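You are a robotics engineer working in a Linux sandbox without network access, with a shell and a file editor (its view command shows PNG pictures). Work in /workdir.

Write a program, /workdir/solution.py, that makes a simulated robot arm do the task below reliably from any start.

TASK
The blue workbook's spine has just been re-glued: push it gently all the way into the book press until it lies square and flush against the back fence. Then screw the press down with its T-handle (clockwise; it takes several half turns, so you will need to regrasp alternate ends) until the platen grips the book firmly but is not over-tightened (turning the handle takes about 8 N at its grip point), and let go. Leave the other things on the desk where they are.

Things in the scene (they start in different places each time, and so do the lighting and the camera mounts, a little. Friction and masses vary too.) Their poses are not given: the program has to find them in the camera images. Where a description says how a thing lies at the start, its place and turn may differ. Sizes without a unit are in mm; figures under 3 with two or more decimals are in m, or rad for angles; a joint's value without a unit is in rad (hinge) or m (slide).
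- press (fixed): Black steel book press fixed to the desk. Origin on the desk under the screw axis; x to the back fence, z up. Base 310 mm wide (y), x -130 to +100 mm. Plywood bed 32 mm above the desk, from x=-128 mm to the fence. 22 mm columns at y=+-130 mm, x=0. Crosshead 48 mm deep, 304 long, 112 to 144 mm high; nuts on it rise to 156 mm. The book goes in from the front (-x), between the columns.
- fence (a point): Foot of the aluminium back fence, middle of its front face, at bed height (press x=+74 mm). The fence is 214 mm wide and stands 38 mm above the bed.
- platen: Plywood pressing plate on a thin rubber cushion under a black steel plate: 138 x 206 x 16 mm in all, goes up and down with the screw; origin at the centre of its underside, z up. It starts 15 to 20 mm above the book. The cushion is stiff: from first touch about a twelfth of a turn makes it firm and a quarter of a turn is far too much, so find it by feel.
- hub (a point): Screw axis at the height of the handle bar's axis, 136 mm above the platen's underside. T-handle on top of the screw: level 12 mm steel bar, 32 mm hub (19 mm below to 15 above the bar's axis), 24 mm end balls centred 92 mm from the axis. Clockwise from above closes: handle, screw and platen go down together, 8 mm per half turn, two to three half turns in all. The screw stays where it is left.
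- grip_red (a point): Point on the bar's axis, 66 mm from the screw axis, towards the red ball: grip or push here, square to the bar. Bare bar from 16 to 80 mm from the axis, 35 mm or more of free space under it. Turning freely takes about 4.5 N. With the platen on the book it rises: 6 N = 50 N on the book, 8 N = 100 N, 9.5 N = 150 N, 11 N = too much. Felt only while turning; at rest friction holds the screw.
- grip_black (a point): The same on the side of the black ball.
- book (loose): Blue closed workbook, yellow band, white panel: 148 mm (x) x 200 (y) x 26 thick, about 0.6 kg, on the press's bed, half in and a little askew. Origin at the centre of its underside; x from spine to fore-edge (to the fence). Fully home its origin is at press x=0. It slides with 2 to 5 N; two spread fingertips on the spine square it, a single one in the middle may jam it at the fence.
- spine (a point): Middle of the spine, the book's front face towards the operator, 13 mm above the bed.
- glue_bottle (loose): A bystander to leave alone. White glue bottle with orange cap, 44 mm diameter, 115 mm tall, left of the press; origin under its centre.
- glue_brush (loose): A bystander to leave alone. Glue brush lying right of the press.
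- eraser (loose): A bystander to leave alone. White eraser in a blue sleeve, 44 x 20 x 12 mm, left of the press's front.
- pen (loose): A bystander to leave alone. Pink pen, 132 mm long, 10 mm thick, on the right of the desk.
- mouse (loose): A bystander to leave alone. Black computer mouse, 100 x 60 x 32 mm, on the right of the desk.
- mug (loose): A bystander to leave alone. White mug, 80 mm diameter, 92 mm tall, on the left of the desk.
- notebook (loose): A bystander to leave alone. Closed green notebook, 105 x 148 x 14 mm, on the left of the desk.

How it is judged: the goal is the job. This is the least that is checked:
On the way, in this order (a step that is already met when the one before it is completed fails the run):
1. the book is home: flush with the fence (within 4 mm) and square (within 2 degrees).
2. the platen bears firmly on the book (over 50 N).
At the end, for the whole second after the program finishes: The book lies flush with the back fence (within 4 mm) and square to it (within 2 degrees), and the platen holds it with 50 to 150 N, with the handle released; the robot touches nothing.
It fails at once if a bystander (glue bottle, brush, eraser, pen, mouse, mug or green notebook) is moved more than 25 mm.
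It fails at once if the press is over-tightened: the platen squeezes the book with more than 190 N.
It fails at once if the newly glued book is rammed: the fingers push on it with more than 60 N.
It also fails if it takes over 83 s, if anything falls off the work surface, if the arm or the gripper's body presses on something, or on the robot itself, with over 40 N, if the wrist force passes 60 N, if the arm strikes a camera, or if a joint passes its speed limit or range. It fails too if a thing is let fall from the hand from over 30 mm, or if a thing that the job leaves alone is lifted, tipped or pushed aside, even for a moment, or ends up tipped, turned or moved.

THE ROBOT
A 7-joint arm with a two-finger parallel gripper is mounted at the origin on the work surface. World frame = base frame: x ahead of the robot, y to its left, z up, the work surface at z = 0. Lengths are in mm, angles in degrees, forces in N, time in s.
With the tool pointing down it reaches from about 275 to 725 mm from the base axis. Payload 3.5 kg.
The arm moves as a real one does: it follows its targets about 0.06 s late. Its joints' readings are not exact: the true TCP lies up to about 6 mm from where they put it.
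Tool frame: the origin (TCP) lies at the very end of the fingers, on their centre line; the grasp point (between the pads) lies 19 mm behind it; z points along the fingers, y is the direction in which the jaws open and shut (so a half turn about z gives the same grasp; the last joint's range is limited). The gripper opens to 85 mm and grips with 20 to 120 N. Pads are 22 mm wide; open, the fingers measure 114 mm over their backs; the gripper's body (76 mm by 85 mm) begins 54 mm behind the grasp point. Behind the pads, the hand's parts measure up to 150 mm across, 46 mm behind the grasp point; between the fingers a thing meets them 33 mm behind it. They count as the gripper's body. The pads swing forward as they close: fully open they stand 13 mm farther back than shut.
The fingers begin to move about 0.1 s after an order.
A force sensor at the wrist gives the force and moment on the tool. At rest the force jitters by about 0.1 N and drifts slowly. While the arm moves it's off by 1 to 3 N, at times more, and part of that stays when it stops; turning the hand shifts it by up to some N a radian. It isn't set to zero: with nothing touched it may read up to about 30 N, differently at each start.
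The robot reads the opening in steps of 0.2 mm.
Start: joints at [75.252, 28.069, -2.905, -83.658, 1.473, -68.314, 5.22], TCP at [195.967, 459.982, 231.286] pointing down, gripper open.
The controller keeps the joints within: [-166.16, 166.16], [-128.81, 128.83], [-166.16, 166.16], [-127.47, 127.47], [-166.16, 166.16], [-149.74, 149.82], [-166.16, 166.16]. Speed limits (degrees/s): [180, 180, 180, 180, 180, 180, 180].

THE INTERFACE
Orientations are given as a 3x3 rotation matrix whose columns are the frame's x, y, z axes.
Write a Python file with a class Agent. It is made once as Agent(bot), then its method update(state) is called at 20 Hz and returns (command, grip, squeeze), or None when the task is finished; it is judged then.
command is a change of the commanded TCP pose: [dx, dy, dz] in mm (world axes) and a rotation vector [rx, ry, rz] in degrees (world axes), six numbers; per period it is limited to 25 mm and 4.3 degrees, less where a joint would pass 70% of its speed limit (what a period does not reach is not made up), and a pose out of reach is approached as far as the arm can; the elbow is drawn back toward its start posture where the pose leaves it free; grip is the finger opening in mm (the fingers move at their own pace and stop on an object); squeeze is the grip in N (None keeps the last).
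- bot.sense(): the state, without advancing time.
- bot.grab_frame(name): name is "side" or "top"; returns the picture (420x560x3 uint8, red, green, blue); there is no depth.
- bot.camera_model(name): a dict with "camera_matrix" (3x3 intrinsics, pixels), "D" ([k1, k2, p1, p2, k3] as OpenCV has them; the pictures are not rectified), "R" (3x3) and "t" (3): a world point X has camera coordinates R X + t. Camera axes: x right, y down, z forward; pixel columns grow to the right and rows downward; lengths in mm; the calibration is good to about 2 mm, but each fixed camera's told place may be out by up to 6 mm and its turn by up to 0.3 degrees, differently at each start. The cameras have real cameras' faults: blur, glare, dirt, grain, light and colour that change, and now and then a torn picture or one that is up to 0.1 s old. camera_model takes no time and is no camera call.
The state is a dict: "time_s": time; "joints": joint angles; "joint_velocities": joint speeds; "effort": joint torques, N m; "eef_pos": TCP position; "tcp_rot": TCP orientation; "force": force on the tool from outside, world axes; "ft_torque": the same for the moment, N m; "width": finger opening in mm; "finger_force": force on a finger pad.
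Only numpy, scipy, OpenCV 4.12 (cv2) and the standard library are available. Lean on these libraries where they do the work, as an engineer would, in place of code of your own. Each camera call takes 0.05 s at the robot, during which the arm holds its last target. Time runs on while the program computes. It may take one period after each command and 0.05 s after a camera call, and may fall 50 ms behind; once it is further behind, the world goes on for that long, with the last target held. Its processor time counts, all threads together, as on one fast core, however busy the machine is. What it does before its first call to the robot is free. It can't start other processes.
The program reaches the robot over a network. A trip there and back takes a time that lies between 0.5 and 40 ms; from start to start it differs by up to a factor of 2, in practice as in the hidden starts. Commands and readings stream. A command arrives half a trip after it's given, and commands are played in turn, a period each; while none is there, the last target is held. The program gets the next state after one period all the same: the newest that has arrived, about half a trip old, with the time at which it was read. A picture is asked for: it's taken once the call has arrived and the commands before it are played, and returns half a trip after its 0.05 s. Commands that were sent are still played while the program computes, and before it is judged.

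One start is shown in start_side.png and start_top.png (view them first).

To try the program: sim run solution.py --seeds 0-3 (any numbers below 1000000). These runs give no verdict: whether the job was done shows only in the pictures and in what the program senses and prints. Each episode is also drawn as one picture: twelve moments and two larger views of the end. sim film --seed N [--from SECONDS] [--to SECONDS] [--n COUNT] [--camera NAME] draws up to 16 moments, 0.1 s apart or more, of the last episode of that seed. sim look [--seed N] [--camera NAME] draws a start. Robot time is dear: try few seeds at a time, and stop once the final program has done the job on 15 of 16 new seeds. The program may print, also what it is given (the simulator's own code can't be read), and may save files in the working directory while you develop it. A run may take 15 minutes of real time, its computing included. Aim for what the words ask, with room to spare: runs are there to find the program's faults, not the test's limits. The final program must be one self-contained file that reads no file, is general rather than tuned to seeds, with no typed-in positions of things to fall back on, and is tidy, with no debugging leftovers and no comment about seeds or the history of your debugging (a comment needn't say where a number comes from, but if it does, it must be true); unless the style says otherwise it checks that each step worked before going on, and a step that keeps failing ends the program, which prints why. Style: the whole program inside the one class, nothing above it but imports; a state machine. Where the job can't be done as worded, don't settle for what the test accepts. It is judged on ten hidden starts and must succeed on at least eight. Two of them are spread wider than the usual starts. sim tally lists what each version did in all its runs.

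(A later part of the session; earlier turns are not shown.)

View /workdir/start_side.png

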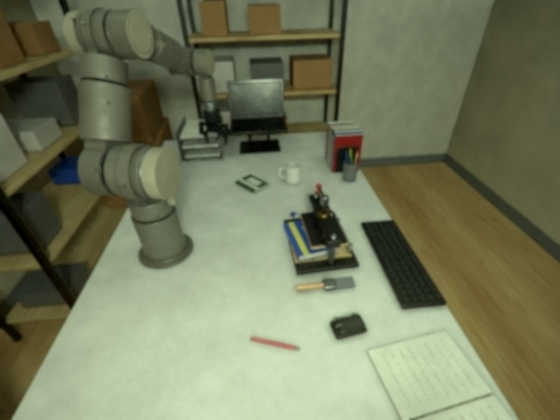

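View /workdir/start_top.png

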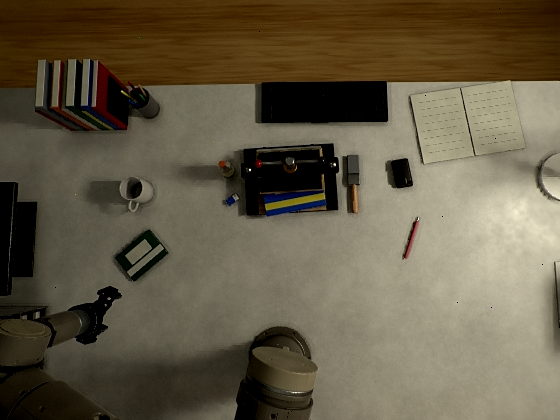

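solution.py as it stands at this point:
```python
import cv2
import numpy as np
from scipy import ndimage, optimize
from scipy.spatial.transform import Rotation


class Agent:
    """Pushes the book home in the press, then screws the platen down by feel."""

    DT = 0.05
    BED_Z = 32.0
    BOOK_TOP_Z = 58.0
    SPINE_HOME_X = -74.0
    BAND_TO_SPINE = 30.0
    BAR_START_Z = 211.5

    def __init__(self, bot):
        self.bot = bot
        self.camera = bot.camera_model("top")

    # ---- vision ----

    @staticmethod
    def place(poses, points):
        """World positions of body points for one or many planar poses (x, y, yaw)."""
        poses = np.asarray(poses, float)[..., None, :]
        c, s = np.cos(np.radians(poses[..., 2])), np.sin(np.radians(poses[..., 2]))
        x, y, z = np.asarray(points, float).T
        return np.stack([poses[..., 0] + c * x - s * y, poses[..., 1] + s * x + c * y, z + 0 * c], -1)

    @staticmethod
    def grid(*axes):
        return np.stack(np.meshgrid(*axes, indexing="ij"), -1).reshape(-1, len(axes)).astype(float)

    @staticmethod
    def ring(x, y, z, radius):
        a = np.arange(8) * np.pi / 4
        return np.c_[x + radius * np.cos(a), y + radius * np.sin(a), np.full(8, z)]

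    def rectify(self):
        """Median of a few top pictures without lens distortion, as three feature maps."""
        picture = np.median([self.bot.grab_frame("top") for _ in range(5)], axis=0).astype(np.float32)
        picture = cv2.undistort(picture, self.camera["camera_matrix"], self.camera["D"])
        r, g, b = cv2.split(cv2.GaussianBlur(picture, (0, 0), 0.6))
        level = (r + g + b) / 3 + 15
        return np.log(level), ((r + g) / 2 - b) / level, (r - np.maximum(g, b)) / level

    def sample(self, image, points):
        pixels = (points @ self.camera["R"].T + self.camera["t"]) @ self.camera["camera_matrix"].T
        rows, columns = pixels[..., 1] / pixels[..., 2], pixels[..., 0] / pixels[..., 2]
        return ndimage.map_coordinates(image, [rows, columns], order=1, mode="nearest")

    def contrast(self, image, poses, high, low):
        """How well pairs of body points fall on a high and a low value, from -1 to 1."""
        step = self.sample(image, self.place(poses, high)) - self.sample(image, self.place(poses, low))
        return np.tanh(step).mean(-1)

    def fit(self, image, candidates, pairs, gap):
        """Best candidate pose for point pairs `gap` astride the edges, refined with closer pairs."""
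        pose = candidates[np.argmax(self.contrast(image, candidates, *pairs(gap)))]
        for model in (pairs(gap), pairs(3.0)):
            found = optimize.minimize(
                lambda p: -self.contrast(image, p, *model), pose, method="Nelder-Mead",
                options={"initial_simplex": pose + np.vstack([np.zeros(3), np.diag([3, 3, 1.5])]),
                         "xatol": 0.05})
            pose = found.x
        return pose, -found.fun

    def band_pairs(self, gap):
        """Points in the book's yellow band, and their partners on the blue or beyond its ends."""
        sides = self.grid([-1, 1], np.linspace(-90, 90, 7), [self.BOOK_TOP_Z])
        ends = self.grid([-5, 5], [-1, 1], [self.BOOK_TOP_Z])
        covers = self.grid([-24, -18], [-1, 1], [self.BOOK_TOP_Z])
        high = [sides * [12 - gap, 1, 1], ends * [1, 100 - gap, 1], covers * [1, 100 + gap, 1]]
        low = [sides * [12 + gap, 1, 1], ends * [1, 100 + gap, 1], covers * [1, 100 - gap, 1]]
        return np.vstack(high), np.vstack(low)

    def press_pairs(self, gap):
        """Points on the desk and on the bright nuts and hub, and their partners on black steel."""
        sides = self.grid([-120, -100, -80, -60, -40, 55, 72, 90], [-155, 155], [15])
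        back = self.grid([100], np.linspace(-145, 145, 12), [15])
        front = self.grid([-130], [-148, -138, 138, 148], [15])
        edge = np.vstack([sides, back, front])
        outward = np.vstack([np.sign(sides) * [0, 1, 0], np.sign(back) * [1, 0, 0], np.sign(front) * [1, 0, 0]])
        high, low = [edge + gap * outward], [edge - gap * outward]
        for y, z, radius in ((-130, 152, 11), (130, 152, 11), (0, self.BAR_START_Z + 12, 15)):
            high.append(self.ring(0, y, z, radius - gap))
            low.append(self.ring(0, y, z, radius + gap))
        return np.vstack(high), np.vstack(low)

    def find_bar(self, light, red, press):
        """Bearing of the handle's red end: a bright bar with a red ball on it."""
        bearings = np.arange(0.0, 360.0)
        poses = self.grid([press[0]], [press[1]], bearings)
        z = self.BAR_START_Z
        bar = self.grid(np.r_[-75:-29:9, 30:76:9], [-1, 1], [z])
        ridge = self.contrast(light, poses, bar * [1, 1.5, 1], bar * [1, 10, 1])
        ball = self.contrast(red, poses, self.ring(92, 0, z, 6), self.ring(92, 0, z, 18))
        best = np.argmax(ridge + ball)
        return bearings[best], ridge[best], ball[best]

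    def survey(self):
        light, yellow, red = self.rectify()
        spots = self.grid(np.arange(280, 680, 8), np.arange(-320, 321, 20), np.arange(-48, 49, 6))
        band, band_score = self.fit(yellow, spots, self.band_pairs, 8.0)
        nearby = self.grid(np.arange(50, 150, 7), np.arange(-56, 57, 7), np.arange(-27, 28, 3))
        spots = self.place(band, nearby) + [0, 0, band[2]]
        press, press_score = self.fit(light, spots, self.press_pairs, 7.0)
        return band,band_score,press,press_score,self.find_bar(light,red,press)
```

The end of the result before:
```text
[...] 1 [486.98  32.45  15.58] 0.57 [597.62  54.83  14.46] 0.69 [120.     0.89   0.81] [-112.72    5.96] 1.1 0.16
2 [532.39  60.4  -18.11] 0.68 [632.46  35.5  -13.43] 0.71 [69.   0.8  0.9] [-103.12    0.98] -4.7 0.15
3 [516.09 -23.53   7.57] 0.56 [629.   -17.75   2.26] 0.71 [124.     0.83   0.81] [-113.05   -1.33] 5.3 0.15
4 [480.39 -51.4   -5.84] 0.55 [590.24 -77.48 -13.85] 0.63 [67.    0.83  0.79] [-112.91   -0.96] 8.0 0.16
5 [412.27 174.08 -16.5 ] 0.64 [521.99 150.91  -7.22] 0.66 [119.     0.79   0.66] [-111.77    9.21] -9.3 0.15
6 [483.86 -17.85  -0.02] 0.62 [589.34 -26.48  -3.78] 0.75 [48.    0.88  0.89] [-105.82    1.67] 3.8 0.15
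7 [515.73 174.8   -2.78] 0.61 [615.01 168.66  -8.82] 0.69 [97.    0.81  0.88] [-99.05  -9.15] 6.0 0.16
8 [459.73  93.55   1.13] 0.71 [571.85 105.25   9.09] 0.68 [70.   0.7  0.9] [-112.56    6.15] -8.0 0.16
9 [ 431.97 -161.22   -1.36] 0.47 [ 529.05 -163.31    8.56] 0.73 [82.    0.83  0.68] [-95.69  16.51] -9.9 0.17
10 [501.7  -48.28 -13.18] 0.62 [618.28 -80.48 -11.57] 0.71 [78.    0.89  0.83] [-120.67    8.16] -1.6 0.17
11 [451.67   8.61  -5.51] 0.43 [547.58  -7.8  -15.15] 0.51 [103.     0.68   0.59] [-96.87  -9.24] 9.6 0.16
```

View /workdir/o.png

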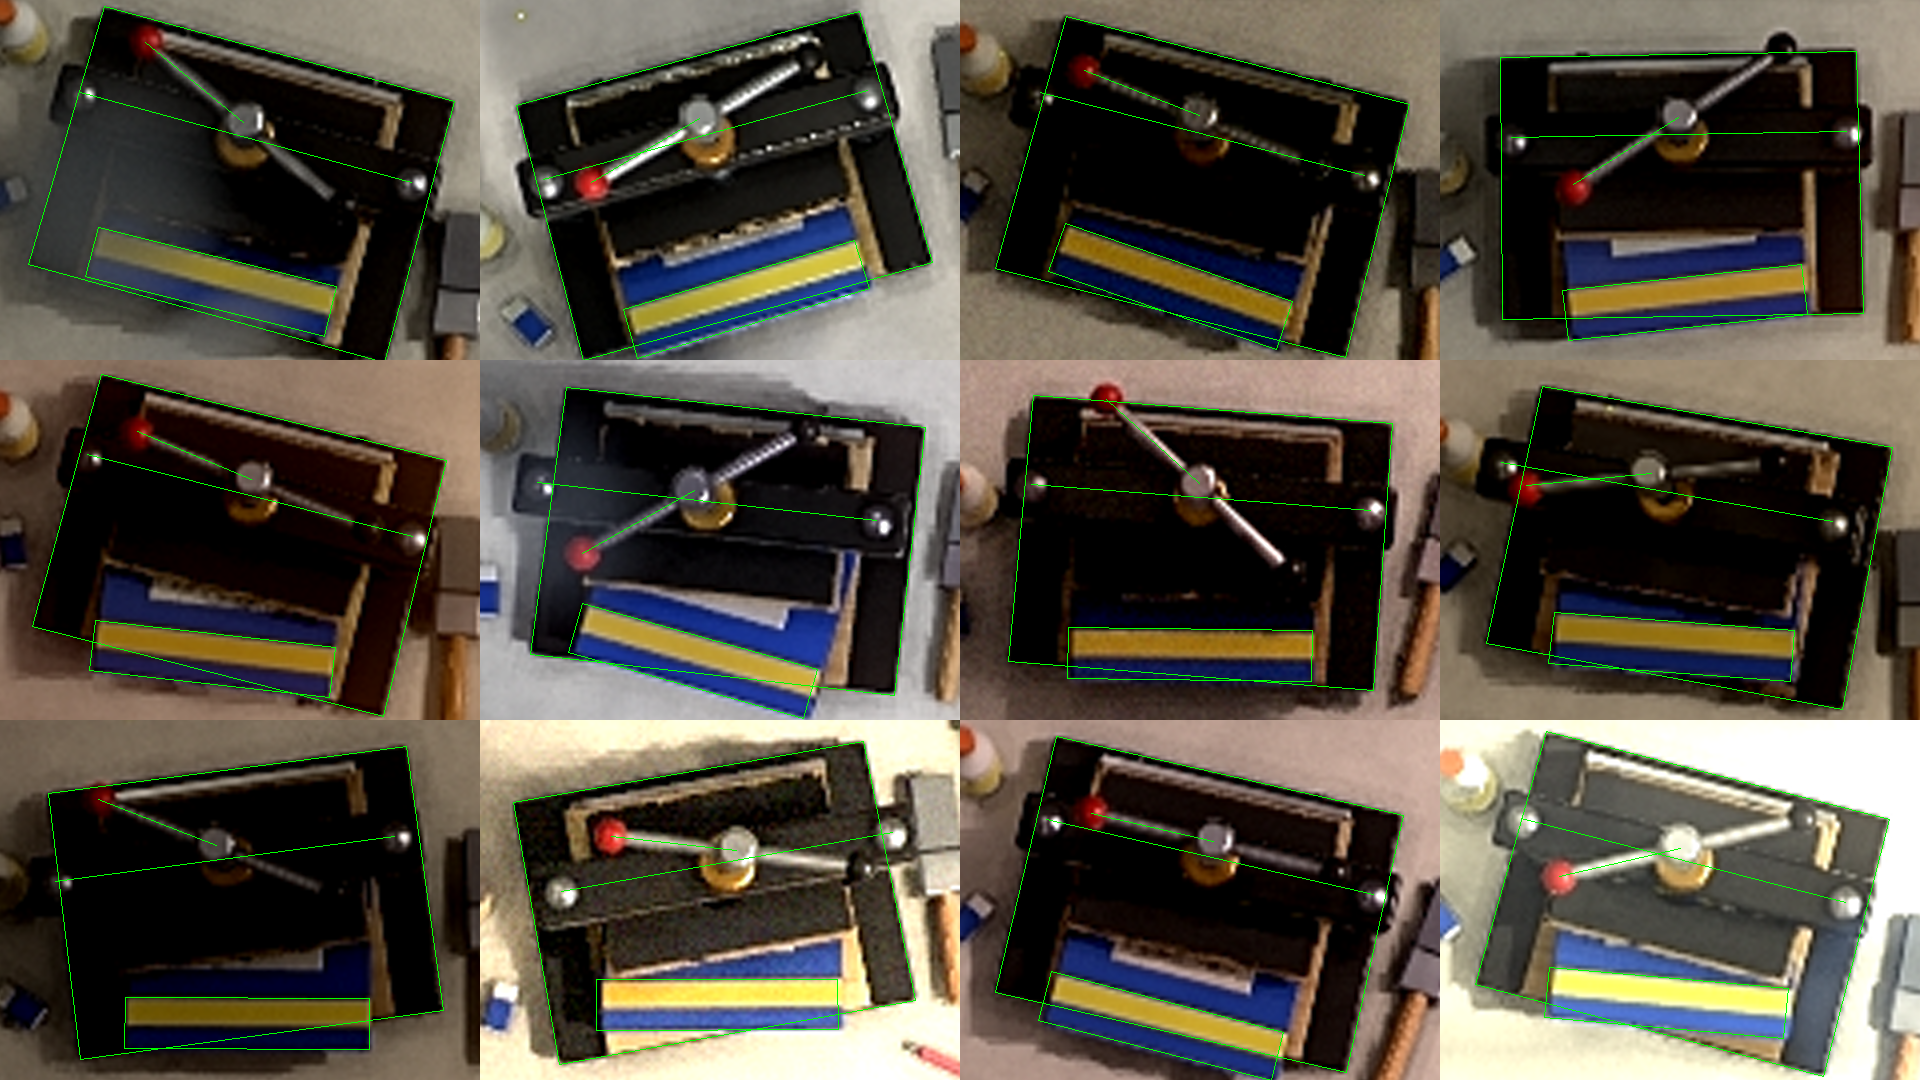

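```bash
cd /workdir; mkdir -p logs; cp solution.py base.py; cat base.py > exp1.py; cat >> exp1.py <<'E'

import pickle
Base=Agent
def ori(h,t=0): return Rotation.from_euler('ZYX',[h,-t,180],degrees=True)
class Agent(Base):
    def __init__(s,bot):
        super().__init__(bot); s.g=s.run(); s.log=[]; s.tag=''; s.grip=85
    def update(s,st):
        s.st=st
        try: c=next(s.g)
        except StopIteration:
            pickle.dump(s.log,open('/workdir/logs/e1.pkl','wb')); return None
        s.log.append(dict(st,tag=s.tag,cmd=s.p.copy(),cr=s.r.as_matrix()))
        return c,s.grip,20
    def step(s,p,r=None):
        r=s.r if r is None else r
        c=np.r_[p-s.p,(r*s.r.inv()).as_rotvec(degrees=True)]; s.p=np.array(p,float); s.r=r
        yield c
    def hold(s,n):
        for _ in range(n): yield from s.step(s.p)
    def move(s,p,r=None,v=200,w=45):
        r=s.r if r is None else r
        p0,r0=s.p,s.r; rv=(r*r0.inv()).as_rotvec()
        n=int(max(np.linalg.norm(p-p0)/v,np.degrees(np.linalg.norm(rv))/w,.25)*20*1.5)
        for i in range(1,n+1):
            u=i/n;u=u*u*(3-2*u)
            yield from s.step(p0+(p-p0)*u,Rotation.from_rotvec(rv*u)*r0)
    def probe(s,d,dist,v,f):
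        yield from s.hold(6); f0=np.mean([l['force'] for l in s.log[-3:]],0)
        for i in range(int(dist/v*20)):
            if -(s.st['force']-f0)@d>f: break
            yield from s.step(s.p+d*v/20)
        yield from s.hold(8)
        print(s.tag,s.st['eef_pos'].round(1),s.p.round(1),(s.st['force']-f0).round(1))
    def run(s):
        s.p=s.st['eef_pos'].copy(); s.r=Rotation.from_matrix(s.st['tcp_rot'])
        yield from s.hold(3)
        band,_,P,_,bar=s.survey(); W=lambda *x:s.place(P,[x])[0]
        ex=W(1,0,0)-W(0,0,0); ez=np.array([0,0,1.])
        s.tag='go'; yield from s.move(W(-185,0,200),ori(P[2],20))
        s.tag='down'; yield from s.move(W(-185,0,35))
        s.tag='desk'; yield from s.probe(-ez,60,12,4)
        yield from s.move(s.p+ez*45)
        s.tag='push'; yield from s.probe(ex,130,15,12)
        print(W(-74,0,0))
        s.tag='back'; yield from s.move(s.p-ex*25); s.grip=0
        yield from s.move(s.p+ez*12);yield from s.hold(15)
        s.tag='bed'; yield from s.probe(-ez,40,8,4)
        yield from s.move(s.p+ez*8)
        s.tag='spine'; yield from s.probe(ex,40,8,8)
        s.tag='up'; yield from s.move(W(-150,0,70)); yield from s.move(W(-150,0,265))
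        h=bar[0]-180+(180 if bar[0]<90 else 0)+0
        h=(bar[0]+90)%180-90
        s.tag='over'; yield from s.move(W(0,0,245),ori(h))
        s.tag='hubtop'; yield from s.probe(-ez,40,8,4)
        yield from s.move(s.p+ez*15); s.grip=50; yield from s.hold(15)
        yield from s.move(W(0,0,198),v=40)
        ey=s.r.apply([0,1,0])
        s.tag='hub+'; yield from s.probe(ey,25,8,4); yield from s.move(W(0,0,198))
        s.tag='hub-'; yield from s.probe(-ey,25,8,4); yield from s.move(W(0,0,198))
        yield from s.move(W(0,0,260))
        for sp,a,b in((60,90,-90),(25,-90,90)):
            A=lambda a:(s.place([P[0],P[1],a],[[-66,0,260]])[0],ori(a))
            s.tag='x';yield from s.move(*A(a)); yield from s.hold(10)
            s.tag='arc%d'%sp
            for u in np.linspace(a,b,int(180/sp*20)): yield from s.step(*A(u))
            yield from s.hold(10)
E
sim run exp1.py --seeds 5-5; ls pics
```

```text
seed 5: ran (58.47 s, 0.16 s of it while the program computed)
  peaks (forces smoothed over 0.04 s; joint_speed as a share of its limit): {'wrist_N': 22.96, 'joint_speed': 0.37}
  printed:
    desk [340.4 175.   -9.5] [338.5 174.2 -14.2] [-8.3  1.1 21.1]
    push [447.4 160.4  33.9] [448.6 160.2  30.8] [-15.3   2.2   8. ]
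    [448.57737737 160.20309708   0.        ]
    bed [425.3 163.7  35.5] [423.8 163.3  30.8] [-6.7  1.4 17. ]
    spine [442.9 161.2  42.3] [443.2 160.9  38.8] [-10.2   2.3   5.5]
    hubtop [523.4 151.2 231.2] [522.  150.9 226.2] [-2.3  0.6  7.8]
    hub+ [517.7 148.1 202.2] [515. 147. 198.] [ 7.6  2.2 -5.5]
    hub- [533.6 156.9 201.9] [533.5 157.3 198. ] [-8.9 -2.2  5.8]
seed 5 drawn, picture: /workdir/pics/film_13_5.png
1 run
film_13_5.png
```

View /workdir/pics/film_13_5.png

```bash
cd /workdir; cat > plot.py <<'E'
import numpy as np,cv2
def plot(panels,t,tags,fn='o.png',W=1900,H=230):
    out=[]
    for name,Y in panels:
        Y=np.asarray(Y,float).reshape(len(t),-1);im=np.full((H,W,3),255,'u1');lo,hi=np.nanmin(Y),np.nanmax(Y)+1e-6
        X=(t-t[0])/(t[-1]-t[0])*(W-60)+55;f=lambda y:H-10-(y-lo)/(hi-lo)*(H-25)
        st=10**np.floor(np.log10((hi-lo)/3));st*=2 if (hi-lo)/st>14 else 1
        for g in np.arange(np.ceil(lo/st)*st,hi,st):
            cv2.line(im,(50,int(f(g))),(W,int(f(g))),(220,)*3);cv2.putText(im,'%.3g'%g,(0,int(f(g))+4),0,.38,(0,0,0))
        for i in range(len(t)):
            if i==0 or tags[i]!=tags[i-1]:
                cv2.line(im,(int(X[i]),0),(int(X[i]),H),(180,)*3);cv2.putText(im,'%s %.0f'%(tags[i],t[i]),(int(X[i]),22),0,.38,(0,0,0))
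        for y,c in zip(Y.T,[(0,0,220),(0,150,0),(220,0,0),(0,150,200),(150,0,150),(0,0,0),(150,150,0)]):
            cv2.polylines(im,[np.c_[X,f(y)].astype('i4')],False,c,1,cv2.LINE_AA)
        cv2.putText(im,name,(60,10),0,.45,(0,0,0));out.append(im)
    cv2.imwrite(fn,np.vstack(out))
E
cat > p1.py <<'E'
import pickle;from plot import *
L=pickle.load(open('logs/e1.pkl','rb'));g=lambda k:np.array([l[k] for l in L])
t=g('time_s');R=g('tcp_rot');F=g('force');M=g('ft_torque')
Ft=np.einsum('nji,nj->ni',R,F);Mt=np.einsum('nji,nj->ni',R,M)
plot([('Fw',F-F[0]),('Ft',Ft-Ft[0]),('Mt',Mt-Mt[0]),('err',np.clip(g('eef_pos')-g('cmd'),-8,8)),('q',g('joints'))],t,g('tag'))
np.set_printoptions(precision=2,suppress=True,linewidth=200)
for tag in('desk','push','hub+'):
  I=np.where(g('tag')==tag)[0]
  if tag=='desk':I=I[:-10]
  if tag=='hub+':I=I[:-7]
  for i in I[-20:]:print(tag,t[i].round(2),g('cmd')[i],g('eef_pos')[i],F[i]-F[I[5]])
E
python p1.py
```

View /workdir/o.png

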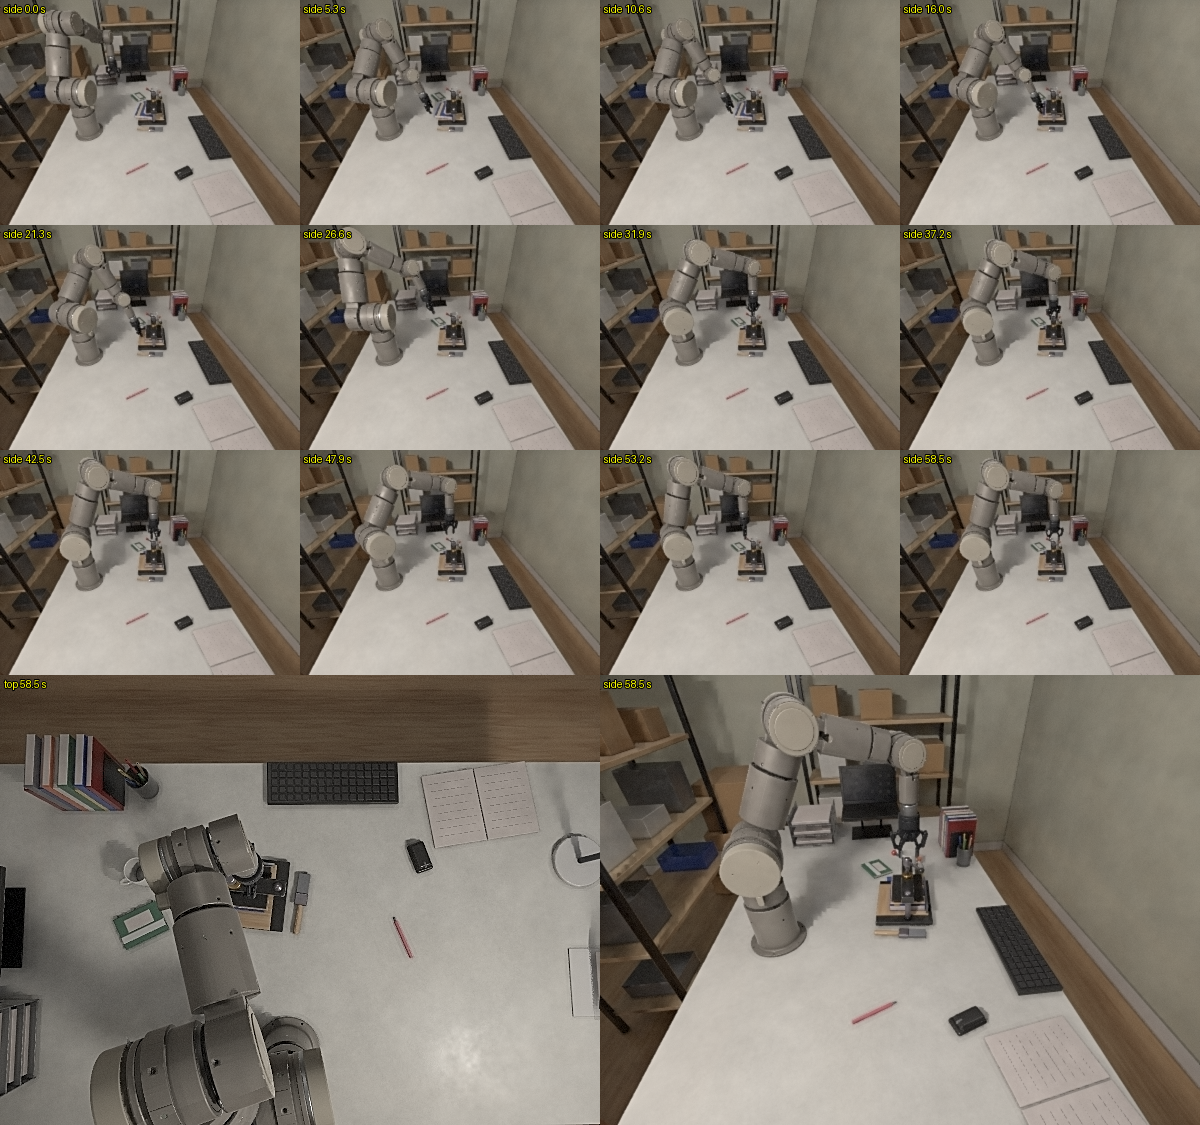

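```text
desk 8.01 [338.46 174.16  -5.8 ] [339.93 174.67  -0.33] [-0.03  0.16 -0.18]
desk 8.06 [338.46 174.16  -6.4 ] [339.95 174.69  -0.93] [-0.01  0.2  -0.13]
desk 8.11 [338.46 174.16  -7.  ] [339.96 174.71  -1.52] [ 0.    0.1  -0.15]
desk 8.16 [338.46 174.16  -7.6 ] [339.97 174.72  -2.12] [-0.18  0.14 -0.06]
desk 8.21 [338.46 174.16  -8.2 ] [339.98 174.74  -2.72] [-0.24  0.05  0.01]
desk 8.26 [338.46 174.16  -8.8 ] [339.99 174.76  -3.32] [-0.09  0.34 -0.11]
desk 8.31 [338.46 174.16  -9.4 ] [340.01 174.78  -3.92] [-0.11  0.08 -0.17]
desk 8.36 [338.46 174.16 -10.  ] [340.02 174.79  -4.52] [ 0.05  0.11 -0.05]
desk 8.41 [338.46 174.16 -10.6 ] [340.03 174.81  -5.11] [ 0.09  0.11 -0.37]
desk 8.46 [338.46 174.16 -11.2 ] [340.05 174.83  -5.71] [ 0.06  0.19 -0.34]
desk 8.51 [338.46 174.16 -11.8 ] [340.06 174.85  -6.31] [-0.02  0.1  -0.17]
desk 8.56 [338.46 174.16 -12.4 ] [340.07 174.87  -6.91] [ 0.22  0.39 -0.2 ]
desk 8.61 [338.46 174.16 -13.  ] [340.09 174.89  -7.51] [ 0.09  0.19 -0.03]
desk 8.66 [338.46 174.16 -13.6 ] [340.1  174.92  -8.11] [-0.05  0.13 -0.13]
desk 8.71 [338.46 174.16 -14.2 ] [340.12 174.94  -8.7 ] [ 0.19 -0.12  0.16]
desk 8.76 [338.46 174.16 -14.2 ] [340.25 174.95  -9.15] [-3.21  0.3   8.89]
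desk 8.81 [338.46 174.16 -14.2 ] [340.37 174.98  -9.43] [-7.15  0.7  17.98]
desk 8.86 [338.46 174.16 -14.2 ] [340.4  174.97  -9.52] [-9.15  0.91 22.01]
desk 8.91 [338.46 174.16 -14.2 ] [340.39 174.98  -9.49] [-8.32  0.48 20.54]
desk 8.96 [338.46 174.16 -14.2 ] [340.4  174.97  -9.51] [-8.84  0.94 21.57]
push 16.61 [440.39 161.24  30.8 ] [440.11 161.78  34.94] [-2.26 -0.21  1.35]
push 16.66 [441.14 161.15  30.8 ] [440.85 161.68  34.94] [-2.71 -0.06  1.77]
push 16.71 [441.88 161.05  30.8 ] [441.59 161.59  34.94] [-2.47  0.04  1.7 ]
push 16.76 [442.63 160.96  30.8 ] [442.34 161.49  34.94] [-2.82 -0.31  1.79]
push 16.81 [443.37 160.86  30.8 ] [443.08 161.4   34.93] [-3.06 -0.49  2.01]
push 16.86 [444.11 160.77  30.8 ] [443.83 161.31  34.94] [-2.87 -0.35  1.96]
push 16.91 [444.86 160.67  30.8 ] [444.57 161.21  34.94] [-2.79 -0.19  1.79]
push 16.96 [445.6  160.58  30.8 ] [445.32 161.12  34.94] [-2.69 -0.14  1.72]
push 17.01 [446.35 160.49  30.8 ] [446.06 161.02  34.93] [-2.55  0.01  2.07]
push 17.06 [447.09 160.39  30.8 ] [446.59 160.83  34.86] [-4.83 -0.23  2.92]
push 17.11 [447.83 160.3   30.8 ] [446.87 160.62  34.69] [-6.83 -0.29  3.62]
push 17.16 [448.58 160.2   30.8 ] [447.16 160.39  34.51] [-8.89 -0.29  5.63]
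push 17.21 [448.58 160.2   30.8 ] [447.31 160.32  34.28] [-12.22   1.34   6.12]
push 17.26 [448.58 160.2   30.8 ] [447.38 160.34  34.01] [-15.09   2.33   8.45]
push 17.31 [448.58 160.2   30.8 ] [447.39 160.34  33.85] [-15.69   2.23   8.83]
push 17.36 [448.58 160.2   30.8 ] [447.36 160.36  33.87] [-14.84   1.66   7.71]
push 17.41 [448.58 160.2   30.8 ] [447.38 160.35  33.85] [-15.39   1.98   8.36]
push 17.46 [448.58 160.2   30.8 ] [447.37 160.36  33.86] [-15.13   1.71   7.84]
push 17.51 [448.58 160.2   30.8 ] [447.38 160.35  33.86] [-15.23   1.88   8.15]
push 17.56 [448.58 160.2   30.8 ] [447.38 160.36  33.86] [-15.2    1.82   7.95]
hub+ 35.11 [518.84 149.15 198.  ] [520.95 149.91 202.07] [-0.06  0.16  0.02]
hub+ 35.16 [518.49 148.96 198.  ] [520.6  149.73 202.09] [ 0.06 -0.01 -0.1 ]
hub+ 35.21 [518.14 148.76 198.  ] [520.24 149.53 202.11] [ 0.04 -0.12 -0.18]
hub+ 35.26 [517.79 148.57 198.  ] [519.9  149.34 202.12] [ 0.15 -0.25  0.05]
hub+ 35.31 [517.44 148.38 198.  ] [519.56 149.14 202.14] [ 0.15 -0.02 -0.1 ]
hub+ 35.36 [517.09 148.18 198.  ] [519.21 148.95 202.15] [-0.01 -0.01 -0.1 ]
hub+ 35.41 [516.74 147.99 198.  ] [518.87 148.76 202.16] [0.15 0.28 0.07]
hub+ 35.46 [516.39 147.79 198.  ] [518.52 148.57 202.17] [ 0.08  0.11 -0.07]
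hub+ 35.51 [516.04 147.6  198.  ] [518.17 148.37 202.17] [0.11 0.09 0.02]
hub+ 35.56 [515.69 147.41 198.  ] [517.92 148.23 202.19] [ 0.82  0.32 -0.2 ]
hub+ 35.61 [515.34 147.21 198.  ] [517.85 148.22 202.21] [ 2.33  0.74 -1.6 ]
hub+ 35.66 [514.99 147.02 198.  ] [517.81 148.2  202.21] [ 3.83  1.24 -2.72]
hub+ 35.71 [514.99 147.02 198.  ] [517.76 148.17 202.22] [ 5.84  1.7  -4.12]
hub+ 35.76 [514.99 147.02 198.  ] [517.72 148.15 202.22] [ 7.74  2.3  -5.76]
hub+ 35.81 [514.99 147.02 198.  ] [517.71 148.15 202.22] [ 8.28  2.32 -6.31]
hub+ 35.86 [514.99 147.02 198.  ] [517.72 148.15 202.22] [ 7.86  2.35 -6.09]
hub+ 35.91 [514.99 147.02 198.  ] [517.74 148.15 202.21] [ 7.47  2.11 -5.59]
hub+ 35.96 [514.99 147.02 198.  ] [517.74 148.14 202.21] [ 7.29  2.26 -5.25]
hub+ 36.01 [514.99 147.02 198.  ] [517.74 148.14 202.21] [ 7.46  2.09 -5.34]
hub+ 36.06 [514.99 147.02 198.  ] [517.74 148.14 202.21] [ 7.55  2.22 -5.48]
```

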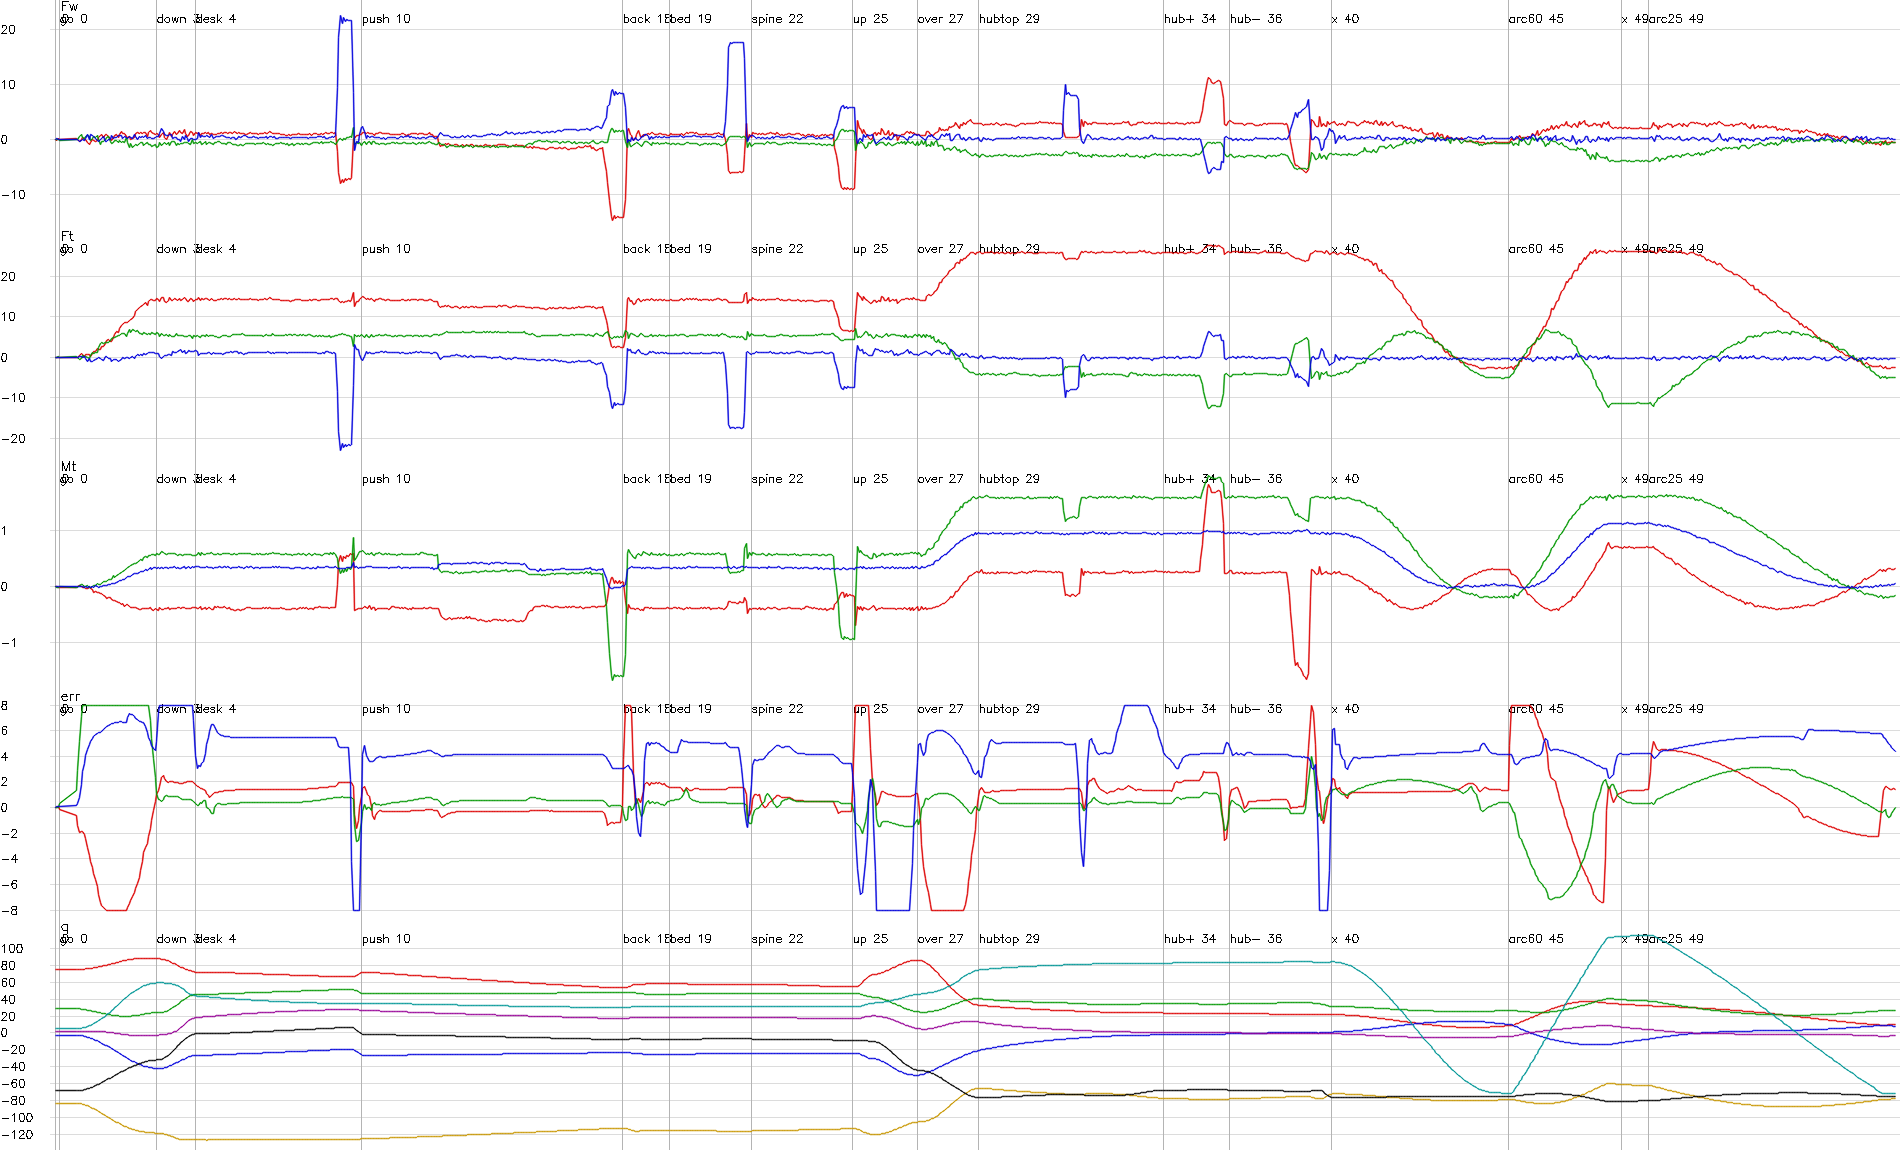

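```bash
cd /workdir; cat > p2.py <<'E'
import pickle;from plot import *
L=pickle.load(open('logs/e1.pkl','rb'));g=lambda k:np.array([l[k] for l in L])
t=g('time_s');I=t>41;R=g('tcp_rot')[I];F=g('force')[I];M=g('ft_torque')[I]
A=np.concatenate([np.tile(np.eye(3),(len(R),1,1)),R[:,:,:2]],2)
out=[]
for n,Y in(('F',F),('M/.2',M/.2)):
    x=np.linalg.lstsq(A.reshape(-1,5),Y.ravel(),rcond=None)[0];print(x);out.append((n,np.einsum('nji,nj->ni',R,Y-A@x)))
plot(out,t[I],g('tag')[I])
print(g('eef_pos')[:14]-g('cmd')[:14],t[:14])
E
python p2.py
python - <<'E'
src=open('/workdir/base.py').read()
vis=src[src.index('    # ---- vision ----'):src.index('    def survey(self):')]
vis=vis.replace('def rectify(self)','def photograph(self)')
head='''import cv2
import numpy as np
from scipy import ndimage, optimize
from scipy.spatial.transform import Rotation


class Agent:
    """Pushes the book home in the press, then screws the platen down by feel.

    A state machine. Each state is a generator that yields one command per period and
    returns the name of the next state:

        survey -> push_book -> check_square -> locate_hub -> take_handle -> turn_handle
        turn_handle -> take_handle (the other end) or tighten -> let_go -> done

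    Units are mm, degrees, N and s. A heading is the turn of the hand about the vertical.
    """

    DT = 0.05
    TRIES = 3
    UP = np.array([0.0, 0.0, 1.0])

    # Press, book and handle
    BOOK_TOP_Z = 58.0
    SPINE_HOME_X = -74.0
    BAND_TO_SPINE = 30.0
    BAR_START_Z = 211.5
    BAR_RADIUS = 6.0
    HUB_DIAMETER = 32.0
    GRIP_RADIUS = 66.0
    DROP_PER_DEGREE = 8.0 / 180.0

    # Hand
    FULL_OPENING = 85.0
    OPEN_SETBACK = 13.0
    PAD_HALF_WIDTH = 11.0
    GRASP_DEPTH = 19.0

    # Pushing the book
    TRAVEL_Z = 265.0
    PUSH_TIP_Z = 43.0
    PUSH_TILT = 15.0
    SEAT_FORCE = 14.0

    # Turning the handle
    HANDLE_OPENING = 30.0
    FIRST_HEADING = 135.0
    LAST_HEADING = -115.0
    FAST_TURN = 290.0
    MOST_TURN = 620.0
    TOUCH_RISE = 1.6
    FIRM_RISE = 3.3
    RISE_PER_DEGREE = 0.115

    def __init__(self, bot):
        self.bot = bot
        self.camera = bot.camera_model("top")
        self.now = None
        self.position = self.rotation = None
        self.opening = self.FULL_OPENING
        self.failures = {}
        self.enter("survey")

    def update(self, state):
        self.now = state
        while self.state != "done":
            try:
                return next(self.steps), self.opening, 20.0
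            except StopIteration as end:
                self.enter(end.value)
        return None

    def enter(self, state):
        self.state = state
        if state != "done":
            self.steps = getattr(self, state)()

    def retry(self, state, reason):
        """Next state after a failed check: `state`, or giving up when it keeps failing."""
        self.failures[self.state] = self.failures.get(self.state, 0) + 1
        if self.failures[self.state] >= self.TRIES:
            return self.give_up(reason)
        print(f"{self.state}: {reason}; trying again")
        return state

    def give_up(self, reason):
        print(f"Stopped in {self.state}: {reason}")
        return "done"

    # ---- states ----

    def survey(self):
        """Find the book, the press and the handle in the top view."""
        self.adopt_pose()
        yield from self.hold(0.05)
        light, yellow, red = self.photograph()
        spots = self.grid(np.arange(260, 700, 8), np.arange(-340, 341, 20), np.arange(-48, 49, 6))
        band, band_score = self.fit(yellow, spots, self.band_pairs, 8.0)
        nearby = self.grid(np.arange(50, 160, 7), np.arange(-56, 57, 7), np.arange(-27, 28, 3))
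        spots = self.place(band, nearby) + [0, 0, band[2]]
        self.press, press_score = self.fit(light, spots, self.press_pairs, 7.0)
        self.bar, bar_score = self.find_bar(light, red)
        if band_score < 0.2 or press_score < 0.3 or bar_score < 0.5:
            return self.retry("survey", f"book, press or handle not recognised (scores {band_score:.2f}, "
                                        f"{press_score:.2f}, {bar_score:.2f})")
        spine = self.in_press(self.place(band, self.grid([-self.BAND_TO_SPINE], [-50, 50], [0])))
        self.push_from = np.array([spine[:, 0].min() - 32.0, spine[:, 1].mean()])
        return "push_book"

    def push_book(self):
        """Slide the book in with two spread fingertips until the fence stops it."""
        x, y = self.push_from
        self.opening = self.FULL_OPENING
        start, rotation = self.push_pose(x, y)
        yield from self.move(np.r_[start[:2], self.TRAVEL_Z], rotation, speed=300, turn_rate=60)
        yield from self.move(start + 50 * self.UP, speed=250)
        yield from self.settle()
        if not (yield from self.lower(start)):
            return self.retry("push_book", "the fingers met something in front of the book")
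        zero = yield from self.tare()
        ahead = self.direction(self.press[2])
        while -(self.now["force"] - zero) @ ahead < self.SEAT_FORCE and x < self.SPINE_HOME_X + 12:
            x += self.DT * np.interp(x, [-110, -95], [30.0, 12.0])
            yield self.command(*self.push_pose(x, y))
        yield from self.hold(0.3)
        gap = self.SPINE_HOME_X - self.fingertip(self.OPEN_SETBACK)[0]
        yield from self.move(self.position - 12 * ahead)
        self.push_from = np.array([x - 25.0, y])
        if abs(gap) > 15:
            return self.retry("push_book", f"the push ended {gap:.0f} mm short of where the fence should stop it")
        self.push_end = x
        return "check_square"

    def check_square(self):
        """Touch the spine near both ends with the shut fingers: both must be equally far in."""
        ahead, y = self.direction(self.press[2]), self.push_from[1]
        self.opening = 0.0
        self.spine = []
        for side in (55.0, -55.0):
            yield from self.move(*self.push_pose(self.push_end - 14, y + side), speed=100 if side > 0 else 150)
            if not (yield from self.touch(ahead, 25.0, 8.0)):
                return self.retry("push_book", "the spine is not where the push left it")
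            self.spine.append(self.fingertip(0.0))
            yield from self.move(self.position - 8 * ahead)
        along = self.spine[0] - self.spine[1]
        skew = np.degrees(np.arctan2(along[0], along[1]))
        print("skew", skew, self.spine)
        if abs(skew) > 2.0:
            return self.retry("push_book", f"the book lies {skew:.1f} degrees askew")
        return "locate_hub"

    def locate_hub(self):
        """Feel the hub from four sides to find the screw axis as the arm measures it."""
        clear, _ = self.push_pose(self.SPINE_HOME_X - 75, self.push_from[1])
        yield from self.move(np.r_[clear[:2], 110.0], self.hand(self.press[2], 5.0))
        yield from self.move(np.r_[clear[:2], self.TRAVEL_Z], speed=250)
        self.opening = 62.0
        heading = self.first_heading()
        centre = np.r_[self.press[:2], self.BAR_START_Z - 10]
        yield from self.move(centre + 50 * self.UP, self.hand(heading), turn_rate=80)
        yield from self.settle()
        if not (yield from self.lower(centre)):
            return self.give_up("the fingers landed on the handle")
        normals, offsets = [], []
        for turn in (0.0, -45.0 if heading > 0 else 45.0):
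            yield from self.move(centre, self.hand(heading + turn), turn_rate=80)
            across = self.direction(heading + turn + 90)
            stops = []
            for sign in (1, -1):
                if not (yield from self.touch(sign * across, 32.0, 3.0)):
                    return self.give_up("the hub is not between the fingers")
                stops.append(self.now["eef_pos"] @ across)
                play = self.now["width"] - self.HUB_DIAMETER
                yield from self.move(self.position - sign * across * (play - 6 if sign > 0 else play / 2))
            print("play", stops[0] - stops[1], play)
            normals.append(across[:2])
            offsets.append(np.mean(stops))
            centre = centre + across * (offsets[-1] - centre @ across)
            self.opening = 54.0
        self.axis = np.r_[np.linalg.solve(normals, offsets), 0.0]
        yield from self.move(self.position + 35 * self.UP)
        gap = self.in_press(self.axis)[0] + self.SPINE_HOME_X - np.mean(self.spine, axis=0)[0]
        print("axis", self.in_press(self.axis), "gap", gap)
        self.turned = 0.0
        self.free_forces = []
        return "take_handle"

    def take_handle(self):
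        """Set the fingers down astride the end of the bar that has the longer way to go."""
        self.opening = self.HANDLE_OPENING
        self.heading = self.first_heading()
        position, rotation = self.handle_pose(self.heading)
        yield from self.move(np.r_[self.position[:2], position[2] + 50])
        yield from self.swing(position + 50 * self.UP, self.heading)
        yield from self.settle()
        if not (yield from self.lower(position)):
            return self.give_up("the fingers landed on the handle")
        self.zero = (yield from self.tare()) - self.bias()
        return "turn_handle"

    def turn_handle(self):
        forces = []
        start = self.heading
        rate = 0
        while self.heading > self.azimuth() + self.LAST_HEADING:
            wanted = 55.0 if self.turned < self.FAST_TURN else 25.0
            rate = min(rate + 6, wanted)
            yield self.turn(rate * self.DT)
            if start - self.heading > 20:
                forces.append(self.handle_force())
                self.free_forces.append(forces[-1])
            if len(forces) > 4 and np.mean(forces[-4:]) > np.median(self.free_forces) + self.TOUCH_RISE and self.turned > 200:
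                return "tighten"
            if self.turned > self.MOST_TURN: return "let_go"
        yield from self.ease_off()
        return "take_handle"

    def tighten(self):
        free = np.median(self.free_forces)
        for _ in range(8):
            yield from self.ease_off()
            self.zero = (yield from self.tare()) - self.bias()
            forces = []
            goal = self.turned + 5
            while self.turned < goal:
                yield self.turn(10 * self.DT)
                forces.append(self.handle_force())
            yield from self.hold(0.1)
            f = np.mean(forces[-3:])
            print("tighten", self.turned, free, f)
            if f > free + self.FIRM_RISE: break
        return "let_go"

    def let_go(self):
        """Take the pressure off the bar and lift the hand clear."""
        yield from self.ease_off()
        yield from self.move(self.position + 70 * self.UP, speed=100)
        yield from self.hold(0.2)
        return "done"

    # ---- the book ----

    def in_press(self, points):
        return Rotation.from_euler("z", -self.press[2], degrees=True).apply(points - np.r_[self.press[:2], 0])

    def push_pose(self, x, y):
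        """Hand pose at press (x, y): upright far out, for reach; leaning back further in, to clear the handle."""
        tilt = np.interp(x, [-165, -110], [0.0, self.PUSH_TILT])
        z = self.PUSH_TIP_Z - (self.OPEN_SETBACK if self.opening > 0 else 0.0)
        return self.place(self.press, [[x, y, z]])[0], self.hand(self.press[2], tilt)

    def fingertip(self, setback):
        """Press coordinates of the fingertips' leading edge."""
        return self.in_press(self.now["eef_pos"] + self.now["tcp_rot"] @ [self.PAD_HALF_WIDTH, 0, -setback])

    # ---- the handle ----

    def azimuth(self):
        return np.degrees(np.arctan2(self.press[1], self.press[0]))

    def first_heading(self):
        """The heading along the bar that leaves the wrist most room to turn clockwise."""
        most = self.azimuth() + self.FIRST_HEADING
        return most - (most - self.bar) % 180

    def slack(self):
        """How far the hand turns, from astride the bar, before a pad meets it."""
        return np.degrees(np.arcsin((self.HANDLE_OPENING / 2 - self.BAR_RADIUS) / self.GRIP_RADIUS))

    def handle_pose(self, heading):
        """Hand pose on the near side of the screw, with the pads' outer edges at the grip point."""
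        z = self.BAR_START_Z - self.DROP_PER_DEGREE * self.turned - self.GRASP_DEPTH
        radius = self.GRIP_RADIUS - self.PAD_HALF_WIDTH
        return self.axis - radius * self.direction(heading) + z * self.UP, self.hand(heading)

    def turn(self, angle):
        """Command that carries the hand clockwise round the screw, keeping count of the bar's turn."""
        self.heading -= angle
        lead = (self.bar - self.heading + 90) % 180 - 90
        pushed = max(lead - self.slack(), 0.0)
        self.bar -= pushed
        self.turned += pushed
        return self.command(*self.handle_pose(self.heading))

    def ease_off(self):
        for _ in range(5):
            yield self.turn(-1.0)
        yield from self.hold(0.1)

    def swing(self, position, heading):
        """Carry the hand to the other end of the bar, learning how the idle force follows the heading."""
        start, first = self.position, self.heading_of(self.rotation.as_matrix())
        for share in self.ramp(max(abs(heading - first) / 100.0, 0.8)):
            yield self.command(start + share * (position - start), self.hand(first + share * (heading - first)))

    def bias(self):
        return np.zeros(3)

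    def handle_force(self):
        """Push of the pad on the bar, square to the bar."""
        square = self.direction(self.heading_of(self.now["tcp_rot"]) + self.slack() + 90)
        return -(self.now["force"] - self.bias() - self.zero) @ square

    # ---- motion ----

    @staticmethod
    def hand(heading, tilt=0.0):
        return Rotation.from_euler("ZYX", [heading, -tilt, 180], degrees=True)

    @staticmethod
    def heading_of(matrix):
        return np.degrees(np.arctan2(matrix[1, 0], matrix[0, 0]))

    @staticmethod
    def direction(heading):
        return np.array([np.cos(np.radians(heading)), np.sin(np.radians(heading)), 0.0])

    def ramp(self, duration):
        """Shares of the way, one per period, with a soft start and stop."""
        t = np.linspace(0, 1, int(duration / self.DT) + 2)[1:]
        return t * t * (3 - 2 * t)

    def adopt_pose(self):
        self.position = np.array(self.now["eef_pos"], float)
        self.rotation = Rotation.from_matrix(self.now["tcp_rot"])

    def command(self, position, rotation):
        change = np.r_[position - self.position, (rotation * self.rotation.inv()).as_rotvec(degrees=True)]
        self.position, self.rotation = position, rotation
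        return change

    def hold(self, duration):
        for _ in range(round(duration / self.DT)):
            yield np.zeros(6)

    def settle(self):
        """Come to rest in free air and take the measured pose as the commanded one."""
        yield from self.hold(0.3)
        self.adopt_pose()

    def move(self, position, rotation=None, speed=150.0, turn_rate=45.0):
        """Straight move; `speed` and `turn_rate` are peak values."""
        start, attitude = self.position, self.rotation
        turn = np.zeros(3) if rotation is None else (rotation * attitude.inv()).as_rotvec()
        duration = 1.5 * max(np.linalg.norm(position - start) / speed, np.degrees(np.linalg.norm(turn)) / turn_rate, 0.15)
        for share in self.ramp(duration):
            yield self.command(start + share * (position - start), Rotation.from_rotvec(share * turn) * attitude)

    def tare(self):
        """Mean force reading at rest."""
        yield from self.hold(0.15)
        readings = []
        for _ in range(3):
            yield np.zeros(6)
            readings.append(self.now["force"])
        return np.mean(readings, axis=0)

    def lower(self, position):
        """Go down to `position`; on meeting something, go back up and return False."""
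        start, zero = self.position, np.array(self.now["force"])
        for share in self.ramp(1.5 * np.linalg.norm(position - start) / 60.0):
            if np.linalg.norm(self.now["force"] - zero) > 8.0:
                yield from self.move(start)
                return False
            yield self.command(start + share * (position - start), self.rotation)
        return True

    def touch(self, direction, reach, force):
        """Creep along `direction` until it is resisted by `force`; False if it never is within `reach`."""
        zero = yield from self.tare()
        step = 12.0 * self.DT
        for _ in range(int(reach / step)):
            yield self.command(self.position + step * direction, self.rotation)
            if -(self.now["force"] - zero) @ direction > force:
                yield from self.hold(0.1)
                return True
        return False

'''
vis=vis.replace('def find_bar(self, light, red, press)','def find_bar(self, light, red)').replace('[press[0]], [press[1]]','[self.press[0]], [self.press[1]]').replace('ridge[best], ball[best]','ridge[best] + ball[best]')
open('/workdir/solution.py','w').write(head+vis.rstrip()+'\n')
E
cat > mk.sh <<'E'
cat solution.py > dev.py; cat >> dev.py <<'P'

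import pickle, os
Base=Agent
class Agent(Base):
    def enter(s,n):
        if getattr(s,'now',None): print('%.1f'%s.now['time_s'],n,end=' | ')
        super().enter(n)
    def update(s,st):
        r=super().update(st)
        if not hasattr(s,'L'): s.L=[]
        s.L.append(dict(st,tag=s.state,cmd=s.position.copy(),turned=getattr(s,'turned',0),hf=s.handle_force() if hasattr(s,'zero') else 0))
        if r is None or len(s.L)%400==0:
            pickle.dump(s.L,open('/workdir/logs/r_%d_%d.pkl'%(s.press[0],s.press[1]),'wb'))
        if r is None: print('\nlog r_%d_%d'%(s.press[0],s.press[1]),s.press.round(1),'qmax',np.abs([l['joints'] for l in s.L]).max(0).round())
        return r
P
E
sed -i 's/self.turned > 200:/self.turned > 300:/; s/TOUCH_RISE = 1.6/TOUCH_RISE = 2.0/' solution.py; sh mk.sh
```

View /workdir/o.png

```text
[  3.19981262 -14.26058885  -2.20597633   1.48849943  -1.41673539]
[-4.46607524 -0.99683384  0.44317212  0.07966089  0.70700284]
[[ 0.          0.          0.        ]
 [ 0.02111409  0.0204589   0.04185823]
 [ 0.08253897  0.01472086  0.08774447]
 [-0.13709357  0.32885058  0.05672854]
 [-0.61420286  1.29522557  0.16308771]
 [-1.38634565  2.87189645  0.32529213]
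 [-1.91338991  5.18576127  0.78653296]
 [-1.9032997   7.11773442  1.80912992]
 [-1.89870181  8.10683518  2.78528359]
 [-2.08109669  8.57737115  3.45842048]
 [-2.4546383   9.24292896  4.06675693]
 [-3.11888197 10.15371195  4.52293009]
 [-3.7350936  11.11740802  4.87865741]
 [-4.23248688 12.01092214  5.17508549]] [0.     0.05   0.1    0.15   0.6583 0.7083 0.7583 0.8083 0.8583 0.9083
 0.9583 1.0083 1.0583 1.1083]
```

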